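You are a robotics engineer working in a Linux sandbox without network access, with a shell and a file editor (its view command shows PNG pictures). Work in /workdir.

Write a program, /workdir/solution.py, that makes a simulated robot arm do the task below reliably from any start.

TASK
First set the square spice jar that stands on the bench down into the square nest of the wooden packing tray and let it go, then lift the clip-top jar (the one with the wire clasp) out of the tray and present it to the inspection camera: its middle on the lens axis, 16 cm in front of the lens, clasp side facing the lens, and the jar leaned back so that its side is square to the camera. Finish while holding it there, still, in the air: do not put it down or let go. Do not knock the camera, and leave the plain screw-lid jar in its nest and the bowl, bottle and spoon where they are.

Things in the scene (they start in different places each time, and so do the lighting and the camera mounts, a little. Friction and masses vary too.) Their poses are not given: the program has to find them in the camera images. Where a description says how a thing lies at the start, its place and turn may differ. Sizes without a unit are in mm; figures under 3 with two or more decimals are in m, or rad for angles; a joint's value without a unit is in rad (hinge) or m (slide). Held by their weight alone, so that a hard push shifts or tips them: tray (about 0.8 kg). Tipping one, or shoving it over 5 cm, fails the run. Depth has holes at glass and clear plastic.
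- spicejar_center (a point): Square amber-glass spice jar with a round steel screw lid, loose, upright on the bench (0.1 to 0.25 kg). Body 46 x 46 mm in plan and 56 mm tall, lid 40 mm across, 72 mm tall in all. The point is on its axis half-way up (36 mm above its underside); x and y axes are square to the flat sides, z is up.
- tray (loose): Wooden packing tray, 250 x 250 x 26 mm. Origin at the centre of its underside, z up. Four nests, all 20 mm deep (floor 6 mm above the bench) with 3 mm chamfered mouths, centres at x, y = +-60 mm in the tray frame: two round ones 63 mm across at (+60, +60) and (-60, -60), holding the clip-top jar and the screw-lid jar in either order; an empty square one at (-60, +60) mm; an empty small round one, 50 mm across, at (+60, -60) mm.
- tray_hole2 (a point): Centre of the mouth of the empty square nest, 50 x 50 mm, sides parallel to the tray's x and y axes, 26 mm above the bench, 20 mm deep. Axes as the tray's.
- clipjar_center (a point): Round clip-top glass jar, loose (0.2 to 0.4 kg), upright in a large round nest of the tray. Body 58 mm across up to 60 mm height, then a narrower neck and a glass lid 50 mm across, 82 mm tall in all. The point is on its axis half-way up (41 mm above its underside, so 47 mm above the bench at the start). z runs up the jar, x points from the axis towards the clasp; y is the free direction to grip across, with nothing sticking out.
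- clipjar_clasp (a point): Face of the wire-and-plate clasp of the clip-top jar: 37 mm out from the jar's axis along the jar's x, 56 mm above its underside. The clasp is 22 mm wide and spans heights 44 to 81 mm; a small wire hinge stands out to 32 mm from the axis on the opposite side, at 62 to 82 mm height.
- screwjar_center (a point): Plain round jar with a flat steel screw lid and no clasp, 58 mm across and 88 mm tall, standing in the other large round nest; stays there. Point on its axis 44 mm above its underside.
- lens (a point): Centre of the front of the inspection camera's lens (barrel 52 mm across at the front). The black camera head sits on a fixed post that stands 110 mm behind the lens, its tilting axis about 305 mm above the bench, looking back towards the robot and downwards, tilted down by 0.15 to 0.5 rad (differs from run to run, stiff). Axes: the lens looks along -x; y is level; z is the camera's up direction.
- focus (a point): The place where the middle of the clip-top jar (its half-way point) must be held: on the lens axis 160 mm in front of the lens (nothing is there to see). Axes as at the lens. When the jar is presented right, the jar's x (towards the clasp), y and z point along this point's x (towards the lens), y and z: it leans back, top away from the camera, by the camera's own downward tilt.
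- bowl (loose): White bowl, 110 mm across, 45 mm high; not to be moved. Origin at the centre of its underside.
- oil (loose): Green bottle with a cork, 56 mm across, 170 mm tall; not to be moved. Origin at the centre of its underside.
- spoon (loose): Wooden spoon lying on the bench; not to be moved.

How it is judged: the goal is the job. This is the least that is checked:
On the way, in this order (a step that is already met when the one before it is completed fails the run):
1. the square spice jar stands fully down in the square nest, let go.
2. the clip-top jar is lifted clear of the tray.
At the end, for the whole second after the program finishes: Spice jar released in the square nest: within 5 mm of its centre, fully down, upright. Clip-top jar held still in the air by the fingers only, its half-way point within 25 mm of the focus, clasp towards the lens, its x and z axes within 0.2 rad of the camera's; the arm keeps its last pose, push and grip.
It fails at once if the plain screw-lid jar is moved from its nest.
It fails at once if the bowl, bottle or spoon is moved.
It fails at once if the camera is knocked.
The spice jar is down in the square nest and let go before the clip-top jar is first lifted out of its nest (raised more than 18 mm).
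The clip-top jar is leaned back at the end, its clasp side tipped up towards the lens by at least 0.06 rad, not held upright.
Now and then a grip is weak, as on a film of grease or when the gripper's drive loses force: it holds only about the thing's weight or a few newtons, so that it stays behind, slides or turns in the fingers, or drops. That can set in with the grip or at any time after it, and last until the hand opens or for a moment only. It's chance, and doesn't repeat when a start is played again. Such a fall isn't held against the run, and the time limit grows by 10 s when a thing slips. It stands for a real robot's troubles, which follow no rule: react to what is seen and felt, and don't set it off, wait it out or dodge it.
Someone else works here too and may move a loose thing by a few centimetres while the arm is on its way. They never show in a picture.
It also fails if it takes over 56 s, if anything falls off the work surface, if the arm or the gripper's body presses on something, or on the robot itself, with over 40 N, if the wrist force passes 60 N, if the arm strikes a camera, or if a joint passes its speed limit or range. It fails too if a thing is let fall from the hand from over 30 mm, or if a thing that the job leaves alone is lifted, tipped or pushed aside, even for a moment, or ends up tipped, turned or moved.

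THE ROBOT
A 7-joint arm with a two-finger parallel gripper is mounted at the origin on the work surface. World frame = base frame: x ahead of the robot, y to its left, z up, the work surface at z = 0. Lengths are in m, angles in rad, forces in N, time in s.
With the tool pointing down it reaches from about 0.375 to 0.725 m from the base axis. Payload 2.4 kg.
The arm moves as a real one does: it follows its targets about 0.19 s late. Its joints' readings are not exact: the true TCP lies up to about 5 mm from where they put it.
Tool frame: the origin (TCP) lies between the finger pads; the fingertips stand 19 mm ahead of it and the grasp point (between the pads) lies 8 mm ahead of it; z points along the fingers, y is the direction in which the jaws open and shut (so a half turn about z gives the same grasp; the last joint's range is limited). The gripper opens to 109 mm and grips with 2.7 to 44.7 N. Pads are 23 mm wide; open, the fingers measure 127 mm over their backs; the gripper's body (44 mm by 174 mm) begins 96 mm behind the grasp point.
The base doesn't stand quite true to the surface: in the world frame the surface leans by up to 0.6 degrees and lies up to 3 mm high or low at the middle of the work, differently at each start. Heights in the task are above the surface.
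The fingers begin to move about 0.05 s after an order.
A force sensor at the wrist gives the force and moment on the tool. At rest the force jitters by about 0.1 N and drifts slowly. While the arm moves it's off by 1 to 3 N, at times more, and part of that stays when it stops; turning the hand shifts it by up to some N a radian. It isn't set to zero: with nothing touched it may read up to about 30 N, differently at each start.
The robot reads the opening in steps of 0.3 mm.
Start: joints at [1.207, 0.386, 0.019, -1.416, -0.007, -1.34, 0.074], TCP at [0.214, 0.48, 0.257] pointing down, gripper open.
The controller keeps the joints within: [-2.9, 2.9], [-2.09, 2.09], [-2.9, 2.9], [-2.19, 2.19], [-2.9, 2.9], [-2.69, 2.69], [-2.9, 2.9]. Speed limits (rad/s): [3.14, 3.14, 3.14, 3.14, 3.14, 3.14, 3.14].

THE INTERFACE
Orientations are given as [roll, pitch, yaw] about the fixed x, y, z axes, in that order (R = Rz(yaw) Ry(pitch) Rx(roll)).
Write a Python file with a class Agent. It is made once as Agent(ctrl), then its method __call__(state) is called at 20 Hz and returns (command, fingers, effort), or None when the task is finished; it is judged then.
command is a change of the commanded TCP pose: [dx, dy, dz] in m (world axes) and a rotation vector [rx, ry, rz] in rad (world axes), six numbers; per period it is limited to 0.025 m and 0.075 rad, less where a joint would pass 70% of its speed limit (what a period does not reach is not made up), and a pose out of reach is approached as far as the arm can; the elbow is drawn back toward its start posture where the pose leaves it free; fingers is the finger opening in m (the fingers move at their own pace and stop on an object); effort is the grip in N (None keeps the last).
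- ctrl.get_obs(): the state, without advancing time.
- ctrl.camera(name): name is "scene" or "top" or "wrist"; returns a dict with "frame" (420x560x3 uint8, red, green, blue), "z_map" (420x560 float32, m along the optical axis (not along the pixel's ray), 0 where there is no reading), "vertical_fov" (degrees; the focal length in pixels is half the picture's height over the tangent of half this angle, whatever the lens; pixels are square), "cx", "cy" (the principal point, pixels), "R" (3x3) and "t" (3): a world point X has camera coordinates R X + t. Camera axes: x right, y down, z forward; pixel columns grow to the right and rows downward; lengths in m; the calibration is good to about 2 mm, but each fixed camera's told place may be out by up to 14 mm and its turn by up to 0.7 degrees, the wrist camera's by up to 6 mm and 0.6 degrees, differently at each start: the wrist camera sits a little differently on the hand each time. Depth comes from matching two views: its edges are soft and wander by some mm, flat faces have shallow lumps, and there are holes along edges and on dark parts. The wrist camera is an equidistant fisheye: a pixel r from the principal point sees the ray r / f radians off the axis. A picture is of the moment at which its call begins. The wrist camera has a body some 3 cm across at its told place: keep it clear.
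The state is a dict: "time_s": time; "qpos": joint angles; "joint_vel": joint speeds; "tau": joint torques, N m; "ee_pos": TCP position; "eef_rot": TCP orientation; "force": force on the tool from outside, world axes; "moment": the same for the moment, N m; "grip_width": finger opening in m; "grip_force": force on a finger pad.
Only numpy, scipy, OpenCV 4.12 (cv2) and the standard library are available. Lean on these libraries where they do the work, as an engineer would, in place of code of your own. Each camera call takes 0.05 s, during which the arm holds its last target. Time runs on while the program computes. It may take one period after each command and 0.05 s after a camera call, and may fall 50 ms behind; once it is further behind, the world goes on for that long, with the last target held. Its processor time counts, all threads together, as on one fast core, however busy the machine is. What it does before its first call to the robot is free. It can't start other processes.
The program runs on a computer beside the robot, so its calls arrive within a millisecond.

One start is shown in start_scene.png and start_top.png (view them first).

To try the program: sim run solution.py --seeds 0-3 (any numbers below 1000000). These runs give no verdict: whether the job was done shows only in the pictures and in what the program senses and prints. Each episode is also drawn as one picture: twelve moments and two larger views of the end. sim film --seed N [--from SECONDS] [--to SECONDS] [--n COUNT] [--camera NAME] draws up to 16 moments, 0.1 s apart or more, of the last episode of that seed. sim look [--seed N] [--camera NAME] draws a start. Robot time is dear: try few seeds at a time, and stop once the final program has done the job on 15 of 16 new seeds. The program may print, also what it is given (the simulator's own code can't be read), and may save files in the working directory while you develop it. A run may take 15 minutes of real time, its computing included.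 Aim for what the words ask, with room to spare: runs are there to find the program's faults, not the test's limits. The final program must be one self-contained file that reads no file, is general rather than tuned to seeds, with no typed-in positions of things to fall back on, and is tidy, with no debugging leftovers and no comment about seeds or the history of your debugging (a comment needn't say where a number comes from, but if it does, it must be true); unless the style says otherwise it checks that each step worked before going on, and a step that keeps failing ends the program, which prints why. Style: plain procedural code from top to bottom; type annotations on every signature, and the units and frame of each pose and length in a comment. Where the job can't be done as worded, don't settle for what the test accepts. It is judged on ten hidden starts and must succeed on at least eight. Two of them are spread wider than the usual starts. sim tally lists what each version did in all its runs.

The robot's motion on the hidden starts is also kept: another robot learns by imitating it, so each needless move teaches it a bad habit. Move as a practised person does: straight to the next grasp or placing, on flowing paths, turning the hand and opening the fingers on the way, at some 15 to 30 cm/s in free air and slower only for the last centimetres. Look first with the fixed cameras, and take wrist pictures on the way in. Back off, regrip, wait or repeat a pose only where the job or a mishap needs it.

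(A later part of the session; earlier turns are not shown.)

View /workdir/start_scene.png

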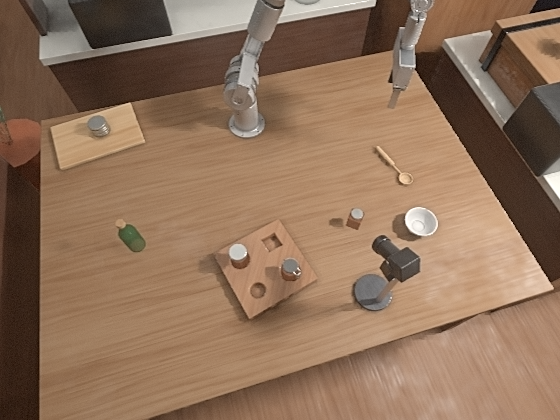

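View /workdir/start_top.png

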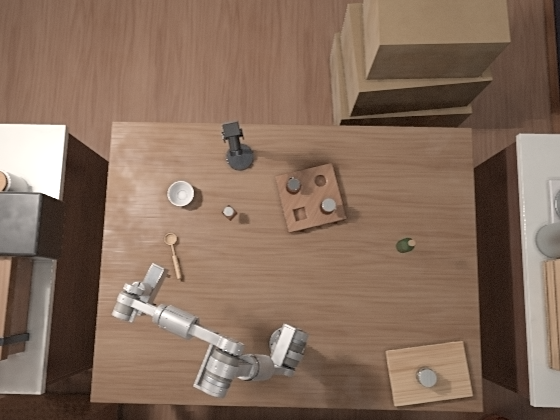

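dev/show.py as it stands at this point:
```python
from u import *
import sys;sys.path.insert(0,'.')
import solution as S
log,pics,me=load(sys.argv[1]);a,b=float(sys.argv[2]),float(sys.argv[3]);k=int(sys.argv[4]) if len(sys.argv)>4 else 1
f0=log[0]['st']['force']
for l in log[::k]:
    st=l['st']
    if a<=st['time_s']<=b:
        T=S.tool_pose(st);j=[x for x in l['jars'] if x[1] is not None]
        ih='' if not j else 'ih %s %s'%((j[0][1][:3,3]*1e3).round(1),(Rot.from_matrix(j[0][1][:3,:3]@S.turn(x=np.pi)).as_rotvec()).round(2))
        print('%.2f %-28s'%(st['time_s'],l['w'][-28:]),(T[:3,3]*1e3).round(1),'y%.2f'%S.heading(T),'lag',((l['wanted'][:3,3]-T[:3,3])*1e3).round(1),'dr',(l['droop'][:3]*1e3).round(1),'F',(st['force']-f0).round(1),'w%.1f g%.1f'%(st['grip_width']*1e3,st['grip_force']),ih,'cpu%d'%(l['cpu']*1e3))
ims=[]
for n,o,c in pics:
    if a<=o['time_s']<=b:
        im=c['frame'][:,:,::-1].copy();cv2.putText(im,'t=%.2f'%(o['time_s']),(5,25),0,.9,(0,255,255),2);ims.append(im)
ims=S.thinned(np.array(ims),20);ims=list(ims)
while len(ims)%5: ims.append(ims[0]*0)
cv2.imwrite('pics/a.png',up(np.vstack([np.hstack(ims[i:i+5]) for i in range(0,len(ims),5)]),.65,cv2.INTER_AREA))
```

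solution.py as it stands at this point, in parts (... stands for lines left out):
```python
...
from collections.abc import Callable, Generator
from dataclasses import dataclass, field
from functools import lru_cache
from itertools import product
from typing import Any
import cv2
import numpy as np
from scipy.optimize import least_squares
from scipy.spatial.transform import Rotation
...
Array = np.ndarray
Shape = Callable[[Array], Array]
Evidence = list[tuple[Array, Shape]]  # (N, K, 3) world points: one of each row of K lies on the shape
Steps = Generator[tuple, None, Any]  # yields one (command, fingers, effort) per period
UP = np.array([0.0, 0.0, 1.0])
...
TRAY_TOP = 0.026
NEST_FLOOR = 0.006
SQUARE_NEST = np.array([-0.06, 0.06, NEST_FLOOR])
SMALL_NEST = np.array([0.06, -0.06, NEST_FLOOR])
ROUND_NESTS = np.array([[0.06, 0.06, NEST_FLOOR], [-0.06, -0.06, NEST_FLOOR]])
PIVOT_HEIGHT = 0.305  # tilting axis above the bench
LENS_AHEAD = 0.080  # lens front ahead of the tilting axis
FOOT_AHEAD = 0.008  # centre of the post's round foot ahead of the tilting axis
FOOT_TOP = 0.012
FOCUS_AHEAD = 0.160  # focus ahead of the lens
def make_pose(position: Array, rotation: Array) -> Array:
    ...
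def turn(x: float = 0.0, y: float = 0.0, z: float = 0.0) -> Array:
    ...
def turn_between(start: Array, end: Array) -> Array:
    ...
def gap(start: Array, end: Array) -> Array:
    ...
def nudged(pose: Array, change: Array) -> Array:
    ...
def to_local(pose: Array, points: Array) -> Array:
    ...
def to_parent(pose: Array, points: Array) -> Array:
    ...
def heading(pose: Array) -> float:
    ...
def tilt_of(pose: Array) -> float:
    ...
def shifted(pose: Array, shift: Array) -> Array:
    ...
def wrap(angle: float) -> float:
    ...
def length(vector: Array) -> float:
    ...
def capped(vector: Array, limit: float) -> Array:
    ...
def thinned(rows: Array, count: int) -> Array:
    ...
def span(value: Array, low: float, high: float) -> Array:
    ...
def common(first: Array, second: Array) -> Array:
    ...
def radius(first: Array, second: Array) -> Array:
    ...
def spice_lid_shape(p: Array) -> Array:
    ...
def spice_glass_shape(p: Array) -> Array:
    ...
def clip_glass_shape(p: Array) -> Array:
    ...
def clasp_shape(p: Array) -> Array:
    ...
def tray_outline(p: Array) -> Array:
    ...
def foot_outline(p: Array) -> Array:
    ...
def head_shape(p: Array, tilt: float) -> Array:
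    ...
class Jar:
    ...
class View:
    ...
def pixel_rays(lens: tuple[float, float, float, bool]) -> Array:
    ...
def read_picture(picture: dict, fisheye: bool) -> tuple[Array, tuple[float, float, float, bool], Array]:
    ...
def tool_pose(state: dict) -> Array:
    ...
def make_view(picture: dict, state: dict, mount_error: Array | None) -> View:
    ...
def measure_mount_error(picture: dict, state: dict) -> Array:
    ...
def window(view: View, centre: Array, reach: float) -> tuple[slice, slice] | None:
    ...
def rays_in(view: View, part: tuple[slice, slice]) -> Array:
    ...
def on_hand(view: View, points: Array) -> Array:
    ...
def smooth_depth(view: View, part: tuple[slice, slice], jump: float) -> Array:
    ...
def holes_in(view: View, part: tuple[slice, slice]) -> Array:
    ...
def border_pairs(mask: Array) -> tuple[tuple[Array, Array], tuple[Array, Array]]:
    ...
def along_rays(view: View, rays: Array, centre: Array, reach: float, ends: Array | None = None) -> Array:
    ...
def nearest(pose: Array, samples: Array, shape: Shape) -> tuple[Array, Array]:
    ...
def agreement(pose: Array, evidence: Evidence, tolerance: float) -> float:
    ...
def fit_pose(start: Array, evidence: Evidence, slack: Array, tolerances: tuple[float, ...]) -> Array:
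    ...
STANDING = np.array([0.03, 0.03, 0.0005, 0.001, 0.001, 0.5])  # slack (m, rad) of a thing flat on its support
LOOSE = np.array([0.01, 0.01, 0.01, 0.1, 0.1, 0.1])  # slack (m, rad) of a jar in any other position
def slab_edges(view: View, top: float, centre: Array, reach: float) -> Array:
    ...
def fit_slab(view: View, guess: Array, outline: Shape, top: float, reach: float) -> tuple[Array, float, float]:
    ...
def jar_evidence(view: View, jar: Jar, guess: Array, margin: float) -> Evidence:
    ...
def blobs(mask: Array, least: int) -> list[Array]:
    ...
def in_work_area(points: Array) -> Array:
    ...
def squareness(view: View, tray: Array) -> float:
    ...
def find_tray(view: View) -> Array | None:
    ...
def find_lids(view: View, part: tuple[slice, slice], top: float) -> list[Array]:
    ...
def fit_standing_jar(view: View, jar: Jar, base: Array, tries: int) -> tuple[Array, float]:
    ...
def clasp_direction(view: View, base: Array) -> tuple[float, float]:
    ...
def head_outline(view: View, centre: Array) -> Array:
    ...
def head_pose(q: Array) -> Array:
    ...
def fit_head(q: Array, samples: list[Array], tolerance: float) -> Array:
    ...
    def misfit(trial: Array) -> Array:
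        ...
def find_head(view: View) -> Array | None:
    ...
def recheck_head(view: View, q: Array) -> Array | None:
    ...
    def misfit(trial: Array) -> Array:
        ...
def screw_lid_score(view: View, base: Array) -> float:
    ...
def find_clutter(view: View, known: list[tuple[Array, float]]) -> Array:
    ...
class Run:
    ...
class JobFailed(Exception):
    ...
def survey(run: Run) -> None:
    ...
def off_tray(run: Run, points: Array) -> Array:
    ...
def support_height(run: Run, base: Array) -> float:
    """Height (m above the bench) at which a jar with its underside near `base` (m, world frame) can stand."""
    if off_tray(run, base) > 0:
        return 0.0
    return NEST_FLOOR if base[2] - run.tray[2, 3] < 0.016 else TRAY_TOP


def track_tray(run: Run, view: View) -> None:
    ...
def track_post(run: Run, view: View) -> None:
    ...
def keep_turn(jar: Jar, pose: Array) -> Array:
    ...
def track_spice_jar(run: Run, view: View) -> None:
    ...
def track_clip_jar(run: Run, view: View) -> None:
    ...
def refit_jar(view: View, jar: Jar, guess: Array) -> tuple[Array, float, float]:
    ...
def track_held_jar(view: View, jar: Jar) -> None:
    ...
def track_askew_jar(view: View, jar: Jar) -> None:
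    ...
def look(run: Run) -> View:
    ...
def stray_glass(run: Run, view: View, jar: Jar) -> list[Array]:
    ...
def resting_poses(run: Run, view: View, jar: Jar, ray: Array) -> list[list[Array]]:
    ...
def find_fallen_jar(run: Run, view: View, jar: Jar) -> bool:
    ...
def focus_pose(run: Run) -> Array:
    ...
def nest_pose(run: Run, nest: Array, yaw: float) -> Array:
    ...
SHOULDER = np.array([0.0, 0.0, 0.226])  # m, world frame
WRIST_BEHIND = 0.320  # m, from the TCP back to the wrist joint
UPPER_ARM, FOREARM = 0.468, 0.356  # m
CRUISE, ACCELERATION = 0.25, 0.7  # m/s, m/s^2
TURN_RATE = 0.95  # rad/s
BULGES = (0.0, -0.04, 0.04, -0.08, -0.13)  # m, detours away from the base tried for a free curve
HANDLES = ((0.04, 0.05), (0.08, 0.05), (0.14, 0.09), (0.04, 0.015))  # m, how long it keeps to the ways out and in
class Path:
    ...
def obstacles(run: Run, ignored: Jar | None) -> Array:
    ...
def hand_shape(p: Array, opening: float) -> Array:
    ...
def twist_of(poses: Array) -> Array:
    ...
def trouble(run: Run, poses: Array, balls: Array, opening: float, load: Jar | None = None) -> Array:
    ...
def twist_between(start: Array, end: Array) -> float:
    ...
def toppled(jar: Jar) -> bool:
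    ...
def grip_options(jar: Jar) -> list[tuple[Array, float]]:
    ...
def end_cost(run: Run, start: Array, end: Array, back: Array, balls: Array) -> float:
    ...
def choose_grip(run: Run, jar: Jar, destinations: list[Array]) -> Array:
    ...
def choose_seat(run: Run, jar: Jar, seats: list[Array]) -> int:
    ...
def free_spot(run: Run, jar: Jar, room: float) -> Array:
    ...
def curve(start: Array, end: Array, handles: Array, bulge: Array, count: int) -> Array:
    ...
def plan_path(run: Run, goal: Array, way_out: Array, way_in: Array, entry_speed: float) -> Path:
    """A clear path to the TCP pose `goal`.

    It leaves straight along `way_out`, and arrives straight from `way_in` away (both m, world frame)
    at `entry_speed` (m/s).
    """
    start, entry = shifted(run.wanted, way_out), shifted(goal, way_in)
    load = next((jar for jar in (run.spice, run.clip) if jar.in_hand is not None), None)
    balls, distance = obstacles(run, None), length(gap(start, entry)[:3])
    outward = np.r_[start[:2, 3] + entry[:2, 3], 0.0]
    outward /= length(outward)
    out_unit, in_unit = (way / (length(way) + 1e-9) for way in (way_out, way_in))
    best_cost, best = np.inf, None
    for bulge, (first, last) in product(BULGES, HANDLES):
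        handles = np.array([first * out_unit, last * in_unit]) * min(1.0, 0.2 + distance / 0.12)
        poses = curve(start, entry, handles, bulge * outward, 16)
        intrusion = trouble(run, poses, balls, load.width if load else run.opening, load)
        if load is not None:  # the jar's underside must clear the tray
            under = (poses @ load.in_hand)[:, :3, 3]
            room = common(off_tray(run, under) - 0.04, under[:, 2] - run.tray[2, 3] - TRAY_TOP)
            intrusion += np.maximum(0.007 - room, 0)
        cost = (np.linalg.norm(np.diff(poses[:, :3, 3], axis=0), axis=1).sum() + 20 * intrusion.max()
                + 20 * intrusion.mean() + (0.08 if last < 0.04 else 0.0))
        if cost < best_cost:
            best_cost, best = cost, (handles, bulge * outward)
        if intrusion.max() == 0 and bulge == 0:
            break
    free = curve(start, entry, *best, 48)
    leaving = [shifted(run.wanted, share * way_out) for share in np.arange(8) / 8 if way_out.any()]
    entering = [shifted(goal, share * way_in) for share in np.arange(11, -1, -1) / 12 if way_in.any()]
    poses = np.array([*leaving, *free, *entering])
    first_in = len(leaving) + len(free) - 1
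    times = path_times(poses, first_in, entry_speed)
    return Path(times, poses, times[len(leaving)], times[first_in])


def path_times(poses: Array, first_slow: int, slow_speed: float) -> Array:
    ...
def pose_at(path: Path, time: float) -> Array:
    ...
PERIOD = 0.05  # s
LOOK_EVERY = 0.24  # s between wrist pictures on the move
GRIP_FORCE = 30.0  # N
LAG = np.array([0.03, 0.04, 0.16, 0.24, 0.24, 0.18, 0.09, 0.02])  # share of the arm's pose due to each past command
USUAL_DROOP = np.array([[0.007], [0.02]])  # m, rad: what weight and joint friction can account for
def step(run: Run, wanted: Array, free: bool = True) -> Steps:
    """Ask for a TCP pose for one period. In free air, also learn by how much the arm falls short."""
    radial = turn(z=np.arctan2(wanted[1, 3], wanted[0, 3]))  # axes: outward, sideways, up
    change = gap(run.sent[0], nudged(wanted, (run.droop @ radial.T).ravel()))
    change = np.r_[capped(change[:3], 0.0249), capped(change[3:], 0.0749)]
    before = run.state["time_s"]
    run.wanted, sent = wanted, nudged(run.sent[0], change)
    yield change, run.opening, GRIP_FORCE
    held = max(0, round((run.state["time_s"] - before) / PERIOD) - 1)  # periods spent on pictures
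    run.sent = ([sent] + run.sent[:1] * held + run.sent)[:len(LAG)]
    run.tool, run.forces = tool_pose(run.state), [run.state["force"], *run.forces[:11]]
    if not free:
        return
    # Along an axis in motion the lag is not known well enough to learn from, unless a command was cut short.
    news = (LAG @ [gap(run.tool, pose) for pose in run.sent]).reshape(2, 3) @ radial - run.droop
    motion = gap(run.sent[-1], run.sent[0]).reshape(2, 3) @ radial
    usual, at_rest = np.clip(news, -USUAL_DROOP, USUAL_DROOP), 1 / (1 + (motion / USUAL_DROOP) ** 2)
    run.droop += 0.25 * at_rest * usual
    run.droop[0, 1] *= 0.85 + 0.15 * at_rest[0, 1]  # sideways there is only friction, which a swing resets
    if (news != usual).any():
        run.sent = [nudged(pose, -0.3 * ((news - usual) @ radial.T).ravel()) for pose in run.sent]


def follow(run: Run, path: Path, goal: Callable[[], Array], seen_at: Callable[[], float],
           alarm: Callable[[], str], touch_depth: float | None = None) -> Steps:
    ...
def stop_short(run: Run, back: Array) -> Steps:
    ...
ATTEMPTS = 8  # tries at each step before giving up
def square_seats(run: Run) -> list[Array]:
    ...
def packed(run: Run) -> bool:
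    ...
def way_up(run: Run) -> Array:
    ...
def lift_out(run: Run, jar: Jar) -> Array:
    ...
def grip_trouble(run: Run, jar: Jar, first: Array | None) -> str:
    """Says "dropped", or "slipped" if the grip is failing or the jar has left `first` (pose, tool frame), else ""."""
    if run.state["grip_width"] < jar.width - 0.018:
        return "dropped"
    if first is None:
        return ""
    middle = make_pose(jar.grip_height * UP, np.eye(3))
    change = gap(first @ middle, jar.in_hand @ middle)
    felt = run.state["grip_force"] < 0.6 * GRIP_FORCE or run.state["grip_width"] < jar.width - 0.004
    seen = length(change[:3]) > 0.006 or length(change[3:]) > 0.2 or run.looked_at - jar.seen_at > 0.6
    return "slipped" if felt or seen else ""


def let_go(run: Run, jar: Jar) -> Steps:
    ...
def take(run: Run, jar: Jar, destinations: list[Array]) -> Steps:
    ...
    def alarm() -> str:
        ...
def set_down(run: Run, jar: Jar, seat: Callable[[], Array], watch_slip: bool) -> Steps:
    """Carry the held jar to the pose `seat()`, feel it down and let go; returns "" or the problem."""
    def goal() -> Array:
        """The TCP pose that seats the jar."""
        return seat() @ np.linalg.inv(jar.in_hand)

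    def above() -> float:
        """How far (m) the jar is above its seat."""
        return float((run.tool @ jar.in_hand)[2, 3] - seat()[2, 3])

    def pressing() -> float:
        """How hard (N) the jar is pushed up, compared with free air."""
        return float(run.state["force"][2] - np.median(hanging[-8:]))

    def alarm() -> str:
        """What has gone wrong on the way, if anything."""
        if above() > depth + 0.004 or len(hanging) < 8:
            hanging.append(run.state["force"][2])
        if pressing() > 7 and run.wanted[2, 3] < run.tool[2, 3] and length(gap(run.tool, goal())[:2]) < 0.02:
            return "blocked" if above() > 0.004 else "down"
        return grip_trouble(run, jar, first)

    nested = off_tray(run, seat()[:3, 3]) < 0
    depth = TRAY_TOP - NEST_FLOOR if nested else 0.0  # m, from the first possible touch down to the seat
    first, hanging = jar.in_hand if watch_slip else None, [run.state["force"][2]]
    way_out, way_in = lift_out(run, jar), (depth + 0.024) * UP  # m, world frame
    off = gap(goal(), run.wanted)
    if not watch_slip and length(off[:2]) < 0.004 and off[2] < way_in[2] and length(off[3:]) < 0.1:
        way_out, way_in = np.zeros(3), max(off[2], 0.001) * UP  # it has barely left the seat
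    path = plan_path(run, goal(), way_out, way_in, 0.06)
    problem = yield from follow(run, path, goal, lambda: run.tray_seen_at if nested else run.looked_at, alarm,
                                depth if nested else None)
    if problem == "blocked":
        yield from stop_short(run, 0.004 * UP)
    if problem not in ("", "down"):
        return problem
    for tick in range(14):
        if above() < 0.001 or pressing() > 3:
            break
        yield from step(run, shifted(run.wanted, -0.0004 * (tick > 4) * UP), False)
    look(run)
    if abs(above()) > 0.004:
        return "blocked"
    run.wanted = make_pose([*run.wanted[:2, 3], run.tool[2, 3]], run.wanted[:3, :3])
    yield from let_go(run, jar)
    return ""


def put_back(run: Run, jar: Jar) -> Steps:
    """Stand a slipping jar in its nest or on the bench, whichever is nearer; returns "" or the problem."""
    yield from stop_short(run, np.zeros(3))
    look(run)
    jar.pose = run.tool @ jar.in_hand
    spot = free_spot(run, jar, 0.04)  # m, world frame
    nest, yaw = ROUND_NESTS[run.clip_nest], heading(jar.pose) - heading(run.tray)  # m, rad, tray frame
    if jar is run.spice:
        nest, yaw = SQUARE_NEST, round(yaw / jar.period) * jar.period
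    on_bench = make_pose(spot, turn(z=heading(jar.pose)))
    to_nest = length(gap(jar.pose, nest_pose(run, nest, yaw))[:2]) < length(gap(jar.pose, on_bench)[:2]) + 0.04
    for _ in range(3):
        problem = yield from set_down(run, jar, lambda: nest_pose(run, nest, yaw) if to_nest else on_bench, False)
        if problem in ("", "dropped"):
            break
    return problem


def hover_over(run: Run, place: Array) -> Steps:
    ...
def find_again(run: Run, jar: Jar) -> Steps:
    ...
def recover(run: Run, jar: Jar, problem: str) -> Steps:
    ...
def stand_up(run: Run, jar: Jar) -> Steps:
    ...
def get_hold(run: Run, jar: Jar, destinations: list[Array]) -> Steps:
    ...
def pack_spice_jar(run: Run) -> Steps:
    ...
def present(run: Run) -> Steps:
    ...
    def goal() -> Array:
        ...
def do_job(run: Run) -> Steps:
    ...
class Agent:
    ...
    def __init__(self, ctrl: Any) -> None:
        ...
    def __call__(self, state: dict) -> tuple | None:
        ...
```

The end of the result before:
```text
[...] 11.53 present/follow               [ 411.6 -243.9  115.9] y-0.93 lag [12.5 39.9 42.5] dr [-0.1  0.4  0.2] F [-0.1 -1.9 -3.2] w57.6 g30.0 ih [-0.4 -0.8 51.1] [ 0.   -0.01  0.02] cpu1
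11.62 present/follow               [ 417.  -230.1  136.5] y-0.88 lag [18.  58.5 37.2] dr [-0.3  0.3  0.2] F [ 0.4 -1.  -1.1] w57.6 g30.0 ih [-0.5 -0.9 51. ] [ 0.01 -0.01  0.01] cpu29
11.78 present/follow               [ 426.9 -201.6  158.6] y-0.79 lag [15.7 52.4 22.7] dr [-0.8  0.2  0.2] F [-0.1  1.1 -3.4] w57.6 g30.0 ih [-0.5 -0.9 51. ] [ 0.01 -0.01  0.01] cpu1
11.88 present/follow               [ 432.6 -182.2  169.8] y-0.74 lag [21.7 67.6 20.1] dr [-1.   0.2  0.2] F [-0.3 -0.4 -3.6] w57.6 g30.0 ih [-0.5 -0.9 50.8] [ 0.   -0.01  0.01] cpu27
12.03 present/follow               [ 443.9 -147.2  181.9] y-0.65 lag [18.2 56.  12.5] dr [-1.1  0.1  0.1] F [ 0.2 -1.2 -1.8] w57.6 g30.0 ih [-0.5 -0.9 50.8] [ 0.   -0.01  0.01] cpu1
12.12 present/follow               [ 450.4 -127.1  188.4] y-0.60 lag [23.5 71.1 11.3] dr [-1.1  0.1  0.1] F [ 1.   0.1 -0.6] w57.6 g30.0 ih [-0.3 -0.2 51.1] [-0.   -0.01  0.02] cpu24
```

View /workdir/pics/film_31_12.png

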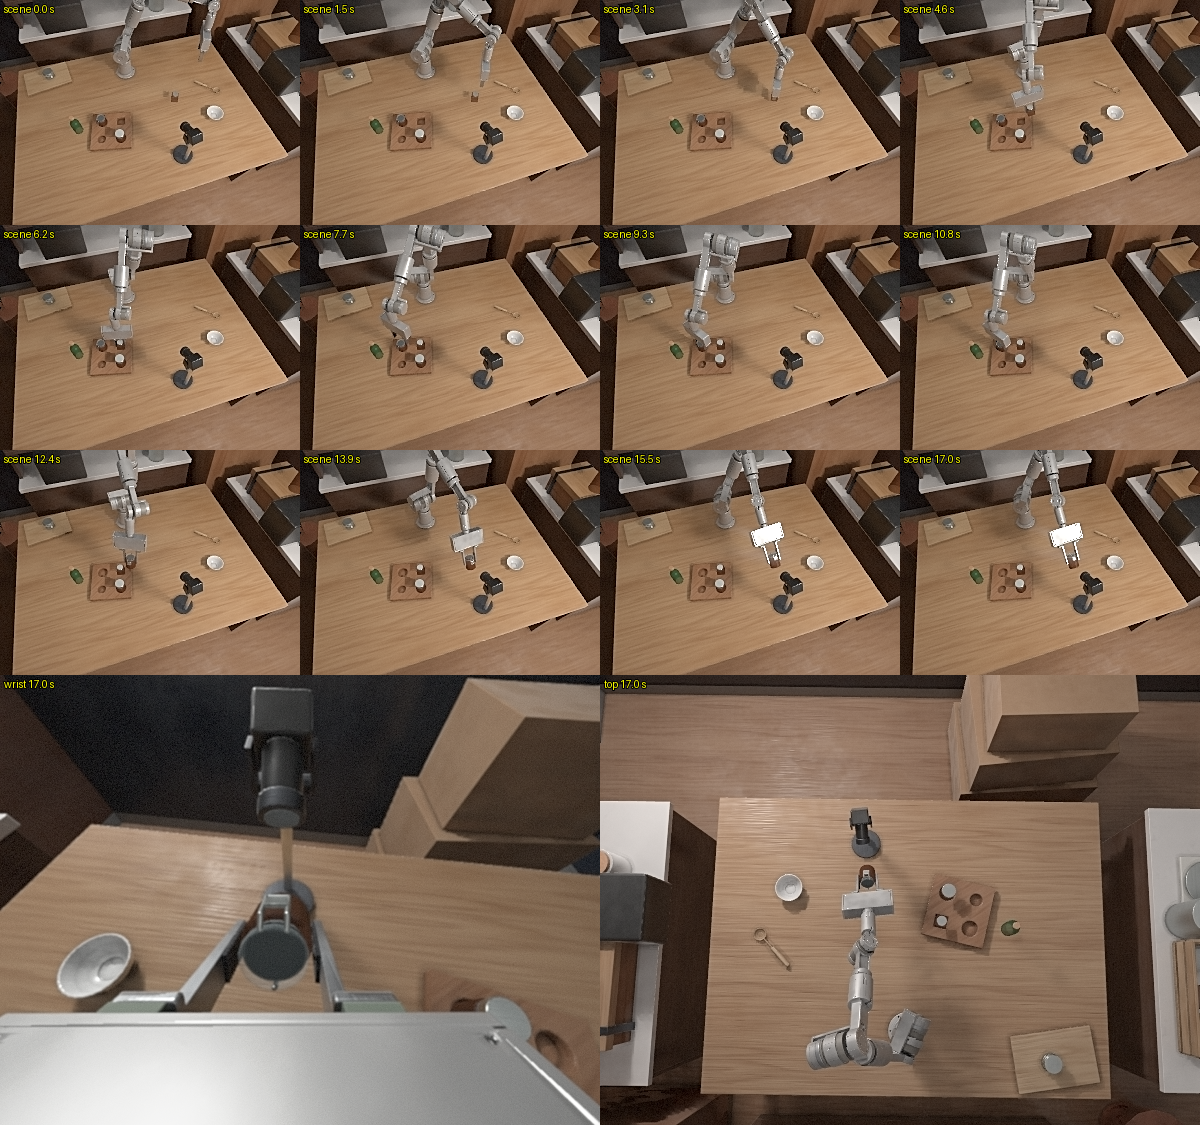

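```bash
cd /workdir; python3 - <<'E'
s=open('solution.py').read()
def rep(a,b,n=1):
    global s
    assert s.count(a)>=1,a
    s=s.replace(a,b)
rep("0.6 * GRIP_FORCE","0.8 * GRIP_FORCE")
rep("min(1.0, 0.2 + distance / 0.12)","min(1.0, distance / 0.1)")
rep("run.droop += 0.25 * at_rest","run.droop += 0.35 * at_rest")
rep('''    if not watch_slip and length(off[:2]) < 0.004 and off[2] < way_in[2] and length(off[3:]) < 0.1:
        way_out, way_in = np.zeros(3), max(off[2], 0.001) * UP  # it has barely left the seat''','''    if length(off[:2]) < 0.005 and off[2] < way_in[2] and length(off[3:]) < 0.1:  # it is just over the seat already
        way_out, way_in = np.zeros(3), max(off[2], 0.001) * UP''')
rep('''    if problem == "blocked":
        yield from stop_short(run, 0.004 * UP)''','''    if problem == "blocked":
        yield from stop_short(run, 0.003 * UP)''')
rep('''    spot = free_spot(run, jar, 0.04)  # m''','''    if jar.pose[2, 3] - run.bench - support_height(run, jar.pose[:3, 3]) < 0.003 and tilt_of(jar.pose) < 0.08:
        yield from let_go(run, jar)  # it has stayed behind
        return ""
    spot = free_spot(run, jar, 0.04)  # m''')
rep("return NEST_FLOOR if base[2] - run.tray[2, 3] < 0.016 else TRAY_TOP","""nests = to_parent(run.tray, np.vstack([SQUARE_NEST, ROUND_NESTS]))
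    return NEST_FLOOR if np.linalg.norm((nests - base)[:, :2], axis=1).min() < 0.01 and base[2] < nests[0, 2] + 0.017 else TRAY_TOP""")
open('solution.py','w').write(s)
E
echo '{"drop":{"jar":"clip","after":1.2,"for":0.5,"how":"open"}}' > dev/cfg.json; sim run dev/wrap.py --seeds 3
```

```text
seed 3: ran (26.92 s, 0.23 s of it while the program computed)
  peaks (forces smoothed over 0.04 s; joint_speed as a share of its limit): {'wrist_N': 11.94, 'joint_speed': 0.62}; upsets: ['spicejar was moved 25 mm at 1.4 s']
  printed:
    10.6 s, clip-top jar: slipped
    24.7 s, clip-top jar: off the focus
    finished at 25.52 spice off [-0.3 -1.2 -0.1]
    log 0981
seed 3 drawn, picture: /workdir/pics/film_32_3.png
1 run
```

```bash
cd /workdir; python3 dev/show.py 0981 10.2 26 5| cut -c1-195
```

View /workdir/pics/a.png

```text
10.25 present/follow               [ 494.1 -184.9  165. ] y-0.55 lag [16.3 57.4 14.8] dr [-0.2  0.1 -0.4] F [ 0.1 -1.9 -3.6] w57.6 g30.0 ih [ 0.2 -0.7 50.7] [ 0.   -0.01  0.01] cpu2
10.55 recover/put_back/stop_short  [ 514.5 -115.6  181.7] y-0.52 lag [0. 0. 0.] dr [-0.2  0.  -0.3] F [ 0.6  0.6 -1.1] w60.7 g0.0 ih [ 0.1 -1.  50.6] [ 0.01 -0.01 -0.01] cpu0
10.85 ver/put_back/set_down/follow [ 516.  -113.1  184.6] y-0.52 lag [-2.   3.  -8.2] dr [-0.4  0.6 -0.6] F [ 0.8 -1.4 -1.2] w69.9 g0.0 ih [ 0.1 -1.  50.6] [ 0.01 -0.01 -0.01] cpu1
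11.15 recover/stop_short           [ 513.9 -103.9  168.6] y-0.51 lag [0. 0. 0.] dr [-0.3  0.4 -0.8] F [ 0.3 -1.2 -0.4] w39.5 g0.0 ih [ 0.1 -1.  50.6] [ 0.01 -0.01 -0.01] cpu0
11.40 recover/let_go               [514.6 -96.4 160.5] y-0.50 lag [-0.7 -7.5  8.1] dr [-0.3  0.4 -0.8] F [ 0.1 -0.2 -1.2] w36.2 g0.0  cpu0
11.65 recover                      [ 513.7 -104.8  166.7] y-0.51 lag [0.3 0.9 1.9] dr [-0.3  0.4 -0.8] F [ 0.1 -0.5 -0.5] w70.9 g0.0  cpu1
11.90 recover                      [ 514.3 -104.3  168.2] y-0.51 lag [-0.3  0.4  0.4] dr [-0.5  1.1  0. ] F [ 0.1 -0.5 -0.7] w87.7 g0.0  cpu0
12.28 et_hold/stand_up/take/follow [ 514.6 -102.3  168.8] y-0.51 lag [-0.3  1.1 -1.2] dr [-0.8 -0.  -0.2] F [ 0.1 -0.4 -0.5] w88.0 g0.0  cpu1
12.57 et_hold/stand_up/take/follow [ 517.  -100.6  166.2] y-0.57 lag [ 10.6  54.1 -18.7] dr [-1.9  0.2 -0.7] F [-0.  -1.5 -0.4] w88.0 g0.0  cpu23
12.93 et_hold/stand_up/take/follow [528.3 -47.1 145.2] y-0.71 lag [ 12.9  63.1 -30.5] dr [-1.7  0.1 -0.8] F [ 1.4  0.1 -2.2] w88.0 g0.0  cpu1
13.22 et_hold/stand_up/take/follow [539.    7.2 112.5] y-0.82 lag [ 17.7  35.2 -31.6] dr [-1.1  0.1 -1.1] F [-2.8  0.5  0.4] w88.0 g0.0  cpu2
13.53 et_hold/stand_up/take/follow [555.6  30.4  81.9] y-0.92 lag [ 17.8 -10.2 -28. ] dr [-0.2  2.9 -1.4] F [-0.1 -0.9 -1.8] w88.0 g0.0  cpu1
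13.82 et_hold/stand_up/take/follow [573.1  13.5  55.7] y-0.91 lag [ 13.5 -11.9 -22.5] dr [ 0.5  1.7 -2. ] F [ 0.6 -1.8  0.1] w88.0 g0.0  cpu27
14.12 get_hold/stand_up/take       [583.1  -6.   42.3] y-0.90 lag [ 3.4  7.6 -9.2] dr [ 2.3  4.9 -5.1] F [-0.9 -0.2 -0.3] w78.8 g0.0  cpu0
14.43 old/stand_up/set_down/follow [585.1  -3.9  39.1] y-0.88 lag [ 1.5  5.5 -0.8] dr [ 2.8  6.3 -7.1] F [ 0.  -0.5  5.7] w57.6 g30.0 ih [10.5 -0.6 30.1] [-0.56  0.54 -1.58] cpu1
14.72 old/stand_up/set_down/follow [584.3   1.1  40.9] y-0.89 lag [ 2.2  0.5 41. ] dr [ 4.5  8.  -8.7] F [-0.6  0.  -6.1] w57.6 g30.0 ih [10.4 -0.6 30.4] [-0.58  0.53 -1.61] cpu1
15.03 old/stand_up/set_down/follow [586.5   4.4  83.2] y-0.89 lag [ 0.4 -3.1 14.1] dr [ 4.6  6.  -8.6] F [-1.5 -0.6 -4.9] w57.6 g30.0 ih [ 9.8 -0.7 30.5] [-0.59  0.51 -1.66] cpu2
15.32 old/stand_up/set_down/follow [586.1   1.6  93.2] y-0.97 lag [2.8 2.1 4. ] dr [ 5.1  5.7 -6.2] F [-0.4 -0.2 -4.2] w57.6 g30.0 ih [10.4 -0.5 30.3] [-0.66  0.47 -1.84] cpu36
15.68 old/stand_up/set_down/follow [588.9   2.8  94.9] y-1.08 lag [ 3.6  4.4 -3.3] dr [ 5.7  7.2 -4.9] F [ 1.1  1.  -4. ] w57.6 g30.0 ih [10.2 -0.2 30.6] [-0.67  0.46 -1.84] cpu1
15.97 old/stand_up/set_down/follow [592.9   3.9  91. ] y-1.07 lag [ 3.4  7.4 -7.7] dr [ 6.4  8.1 -5. ] F [ 0.8 -3.7 -5.5] w57.6 g30.0 ih [10.4 -0.1 30.6] [-0.67  0.46 -1.85] cpu1
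16.27 old/stand_up/set_down/follow [598.4   8.8  85. ] y-1.01 lag [  1.6   6.3 -12.9] dr [ 6.   8.4 -6.3] F [ 0.5 -1.3 -3.3] w57.6 g30.0 ih [10.6 -0.1 30.6] [-0.68  0.46 -1.84] cpu1
16.57 old/stand_up/set_down/follow [601.6  11.6  71.2] y-0.93 lag [  0.4   6.1 -13.7] dr [ 5.1  9.5 -6.8] F [ 0.3 -0.5 -3.3] w57.6 g30.0 ih [10.7 -0.1 30.6] [-0.68  0.45 -1.86] cpu33
16.93 old/stand_up/set_down/follow [602.2  13.   54.9] y-0.89 lag [ -0.2   5.  -14. ] dr [ 4.9 12.7 -7. ] F [-0.2  0.4 -4.3] w57.6 g30.0 ih [11.1  0.3 30.3] [-0.68  0.45 -1.84] cpu2
17.23 get_hold/stand_up/set_down   [602.3  22.2  39.2] y-0.86 lag [-0.1 -4.  -7.9] dr [ 4.5  9.9 -7.2] F [ 0.4 -0.5 -4.3] w57.6 g30.0 ih [11.1  0.5 30.2] [-0.68  0.45 -1.83] cpu0
17.48 get_hold/stand_up/set_down   [602.3  20.4  33.2] y-0.87 lag [-0.1 -2.1 -2.3] dr [ 4.5  9.9 -7.2] F [ 0.  -0.5 -3.5] w57.6 g30.0 ih [11.1  0.5 30.2] [-0.68  0.45 -1.83] cpu0
17.77 old/stand_up/set_down/let_go [602.4  20.3  32.9] y-0.86 lag [-0.2 -2.   0.1] dr [ 4.5  9.9 -7.2] F [ 1.  -0.3  1.6] w57.6 g30.0  cpu0
18.07 get_hold/take/follow         [602.7  19.8  34.8] y-0.86 lag [  8.3 -12.7  15.1] dr [ 4.4  7.6 -7.5] F [-0.4  0.2 -1.2] w87.2 g0.0  cpu1
18.38 get_hold/take/follow         [617.3  -0.3  61.8] y-0.87 lag [ 15.5 -20.1  29.7] dr [ 4.2  3.8 -7.6] F [-1.3  0.6 -0.3] w88.0 g0.0  cpu1
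18.68 get_hold/take/follow         [633.  -32.9  94.2] y-0.85 lag [-6.2  8.7 10. ] dr [ 4.   2.8 -7.7] F [-0.3 -0.9 -0.7] w88.0 g0.0  cpu32
19.02 get_hold/take/follow         [622.7 -26.3 104.7] y-0.59 lag [-17.3   7.2   8.7] dr [ 4.   6.1 -7.3] F [ 0.3 -1.2  0.4] w88.0 g0.0  cpu1
19.32 get_hold/take/follow         [603.5 -14.3 114.3] y-0.32 lag [-16.3   3.2   6. ] dr [ 3.9  3.2 -6.8] F [ 0.7 -0.5 -0.6] w88.0 g0.0  cpu1
19.62 get_hold/take/follow         [586.   -9.3 120.9] y-0.03 lag [-9.4  7.4  4.5] dr [ 3.6  2.5 -6.6] F [ 0.2 -0.3 -0.4] w88.0 g0.0  cpu1
19.93 get_hold/take/follow         [576.8  -0.7 125.8] y0.23 lag [-0.3  9.7  2.5] dr [ 3.1  1.5 -6.6] F [-1.  -1.2  0.1] w88.0 g0.0  cpu26
20.27 get_hold/take/follow         [577.8   9.8 128.6] y0.56 lag [ 6.8  8.3 -1.5] dr [ 3.1  1.4 -6.8] F [-0.5  0.  -0.6] w88.0 g0.0  cpu1
20.57 get_hold/take/follow         [586.1  18.2 126.4] y0.82 lag [ 7.2  6.5 -6.5] dr [ 3.2  1.1 -6.9] F [-0.1 -0.8 -0.3] w88.0 g0.0  cpu2
20.88 get_hold/take/follow         [593.6  20.3 116.3] y1.04 lag [  1.1   5.5 -26.8] dr [ 3.5  3.6 -7. ] F [ 0.4  0.8 -0.1] w88.0 g0.0  cpu1
21.18 get_hold/take/follow         [595.4  22.6  84.5] y1.08 lag [ -0.1   3.9 -31.1] dr [ 3.1  6.  -7.1] F [ 1.1  0.2 -0.4] w88.0 g0.0  cpu28
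21.48 get_hold/take                [594.6  26.4  56.7] y1.10 lag [ 0.9  0.1 -4.7] dr [ 3.7  6.2 -7.5] F [ 0.1  0.6 -0. ] w84.9 g0.0  cpu0
21.73 present/follow               [594.5  26.8  53.1] y1.10 lag [ 1.  -0.3  0. ] dr [ 3.8  6.  -7.9] F [-0.   0.3  3.9] w57.6 g30.0 ih [-0.2 -1.2 51.9] [ 0.01 -0.01  0.01] cpu25
22.07 present/follow               [592.8  26.8  55.3] y1.09 lag [ 3.5  7.7 23.7] dr [ 5.3  5.5 -8.3] F [-0.2  0.  -5.2] w57.6 g30.0 ih [-0.  -1.3 51.9] [ 0.01 -0.01 -0.  ] cpu1
22.38 present/follow               [596.7  39.6  82. ] y0.95 lag [ 4.4 35.8 28.2] dr [ 6.1  3.  -8.1] F [-0.1  0.5 -5. ] w57.6 g30.0 ih [-0.3 -1.2 52. ] [ 0.01 -0.01 -0.01] cpu1
22.68 present/follow               [603.9  84.4 114.3] y0.69 lag [ 3.4 43.1 25. ] dr [ 5.9  1.4 -8. ] F [-0.8 -2.1 -3.8] w57.6 g30.0 ih [-0.3 -1.1 51.7] [ 0.01 -0.01  0.01] cpu2
22.98 present/follow               [609.2 138.3 142.9] y0.43 lag [ 4.4 52.  26.9] dr [ 5.7  0.6 -7.9] F [ 0.   0.1 -4.2] w57.6 g30.0 ih [-0.6 -0.8 51.8] [ 0.   -0.02  0.01] cpu27
23.32 present/follow               [613.2 197.1 172.2] y0.12 lag [ 5.5 43.  20.2] dr [ 5.9  0.3 -7.6] F [ 1.7 -1.7 -3.4] w57.6 g30.0 ih [-0.5 -0.7 51.9] [ 0.   -0.01  0.  ] cpu1
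23.62 present/follow               [616.2 245.2 191.7] y-0.13 lag [ 5.  20.5 11.8] dr [ 6.3  0.2 -7.2] F [-0.1  1.5 -3.7] w57.6 g30.0 ih [-0.5 -0.2 51.8] [-0.01 -0.01  0.  ] cpu2
23.93 present                      [617.8 265.  200.4] y-0.30 lag [3.5 2.1 3.7] dr [ 8.3  0.  -5.1] F [-0.1  0.7 -3.6] w57.6 g30.0 ih [-0.4 -0.3 51.9] [-0.01 -0.01  0.01] cpu1
24.18 present                      [622.8 262.7 204.6] y-0.32 lag [-1.5  4.5 -0.5] dr [ 8.8  0.  -4.8] F [-0.  -0.3 -4. ] w57.6 g30.0 ih [-0.4 -0.3 51.9] [-0.01 -0.01  0.01] cpu0
24.43 present                      [625.8 258.9 205.3] y-0.33 lag [-4.5  8.2 -1.3] dr [ 8.8  0.  -4.8] F [-0.4 -0.2 -3.7] w57.6 g30.0 ih [-0.4 -0.3 51.9] [-0.01 -0.01  0.01] cpu0
24.68 present                      [626.1 260.8 204.9] y-0.33 lag [-4.8  6.3 -0.8] dr [ 8.8  0.  -4.8] F [ 0.5 -0.4 -4. ] w57.6 g30.0 ih [-0.4 -0.3 51.9] [-0.01 -0.01  0.01] cpu0
24.98 present                      [624.6 261.1 205.3] y-0.34 lag [-3.4  6.6 -0.9] dr [ 7.9  4.9 -5.9] F [ 0.1  0.3 -4. ] w57.6 g30.0 ih [-0.3 -0.4 52. ] [-0.   -0.01 -0.01] cpu0
25.23 present                      [622.6 264.5 204.7] y-0.35 lag [-1.4  3.3 -0.3] dr [ 8.1  5.5 -5.8] F [ 0.4 -0.3 -4.4] w57.6 g30.0 ih [-0.3 -0.4 52. ] [-0.   -0.01 -0.01] cpu0
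25.48 present                      [622.  267.6 205.3] y-0.35 lag [-0.8  0.1 -0.9] dr [ 8.1  5.5 -5.8] F [ 0.3 -0.6 -3.8] w57.6 g30.0 ih [-0.3 -0.4 52. ] [-0.   -0.01 -0.01] cpu0
```

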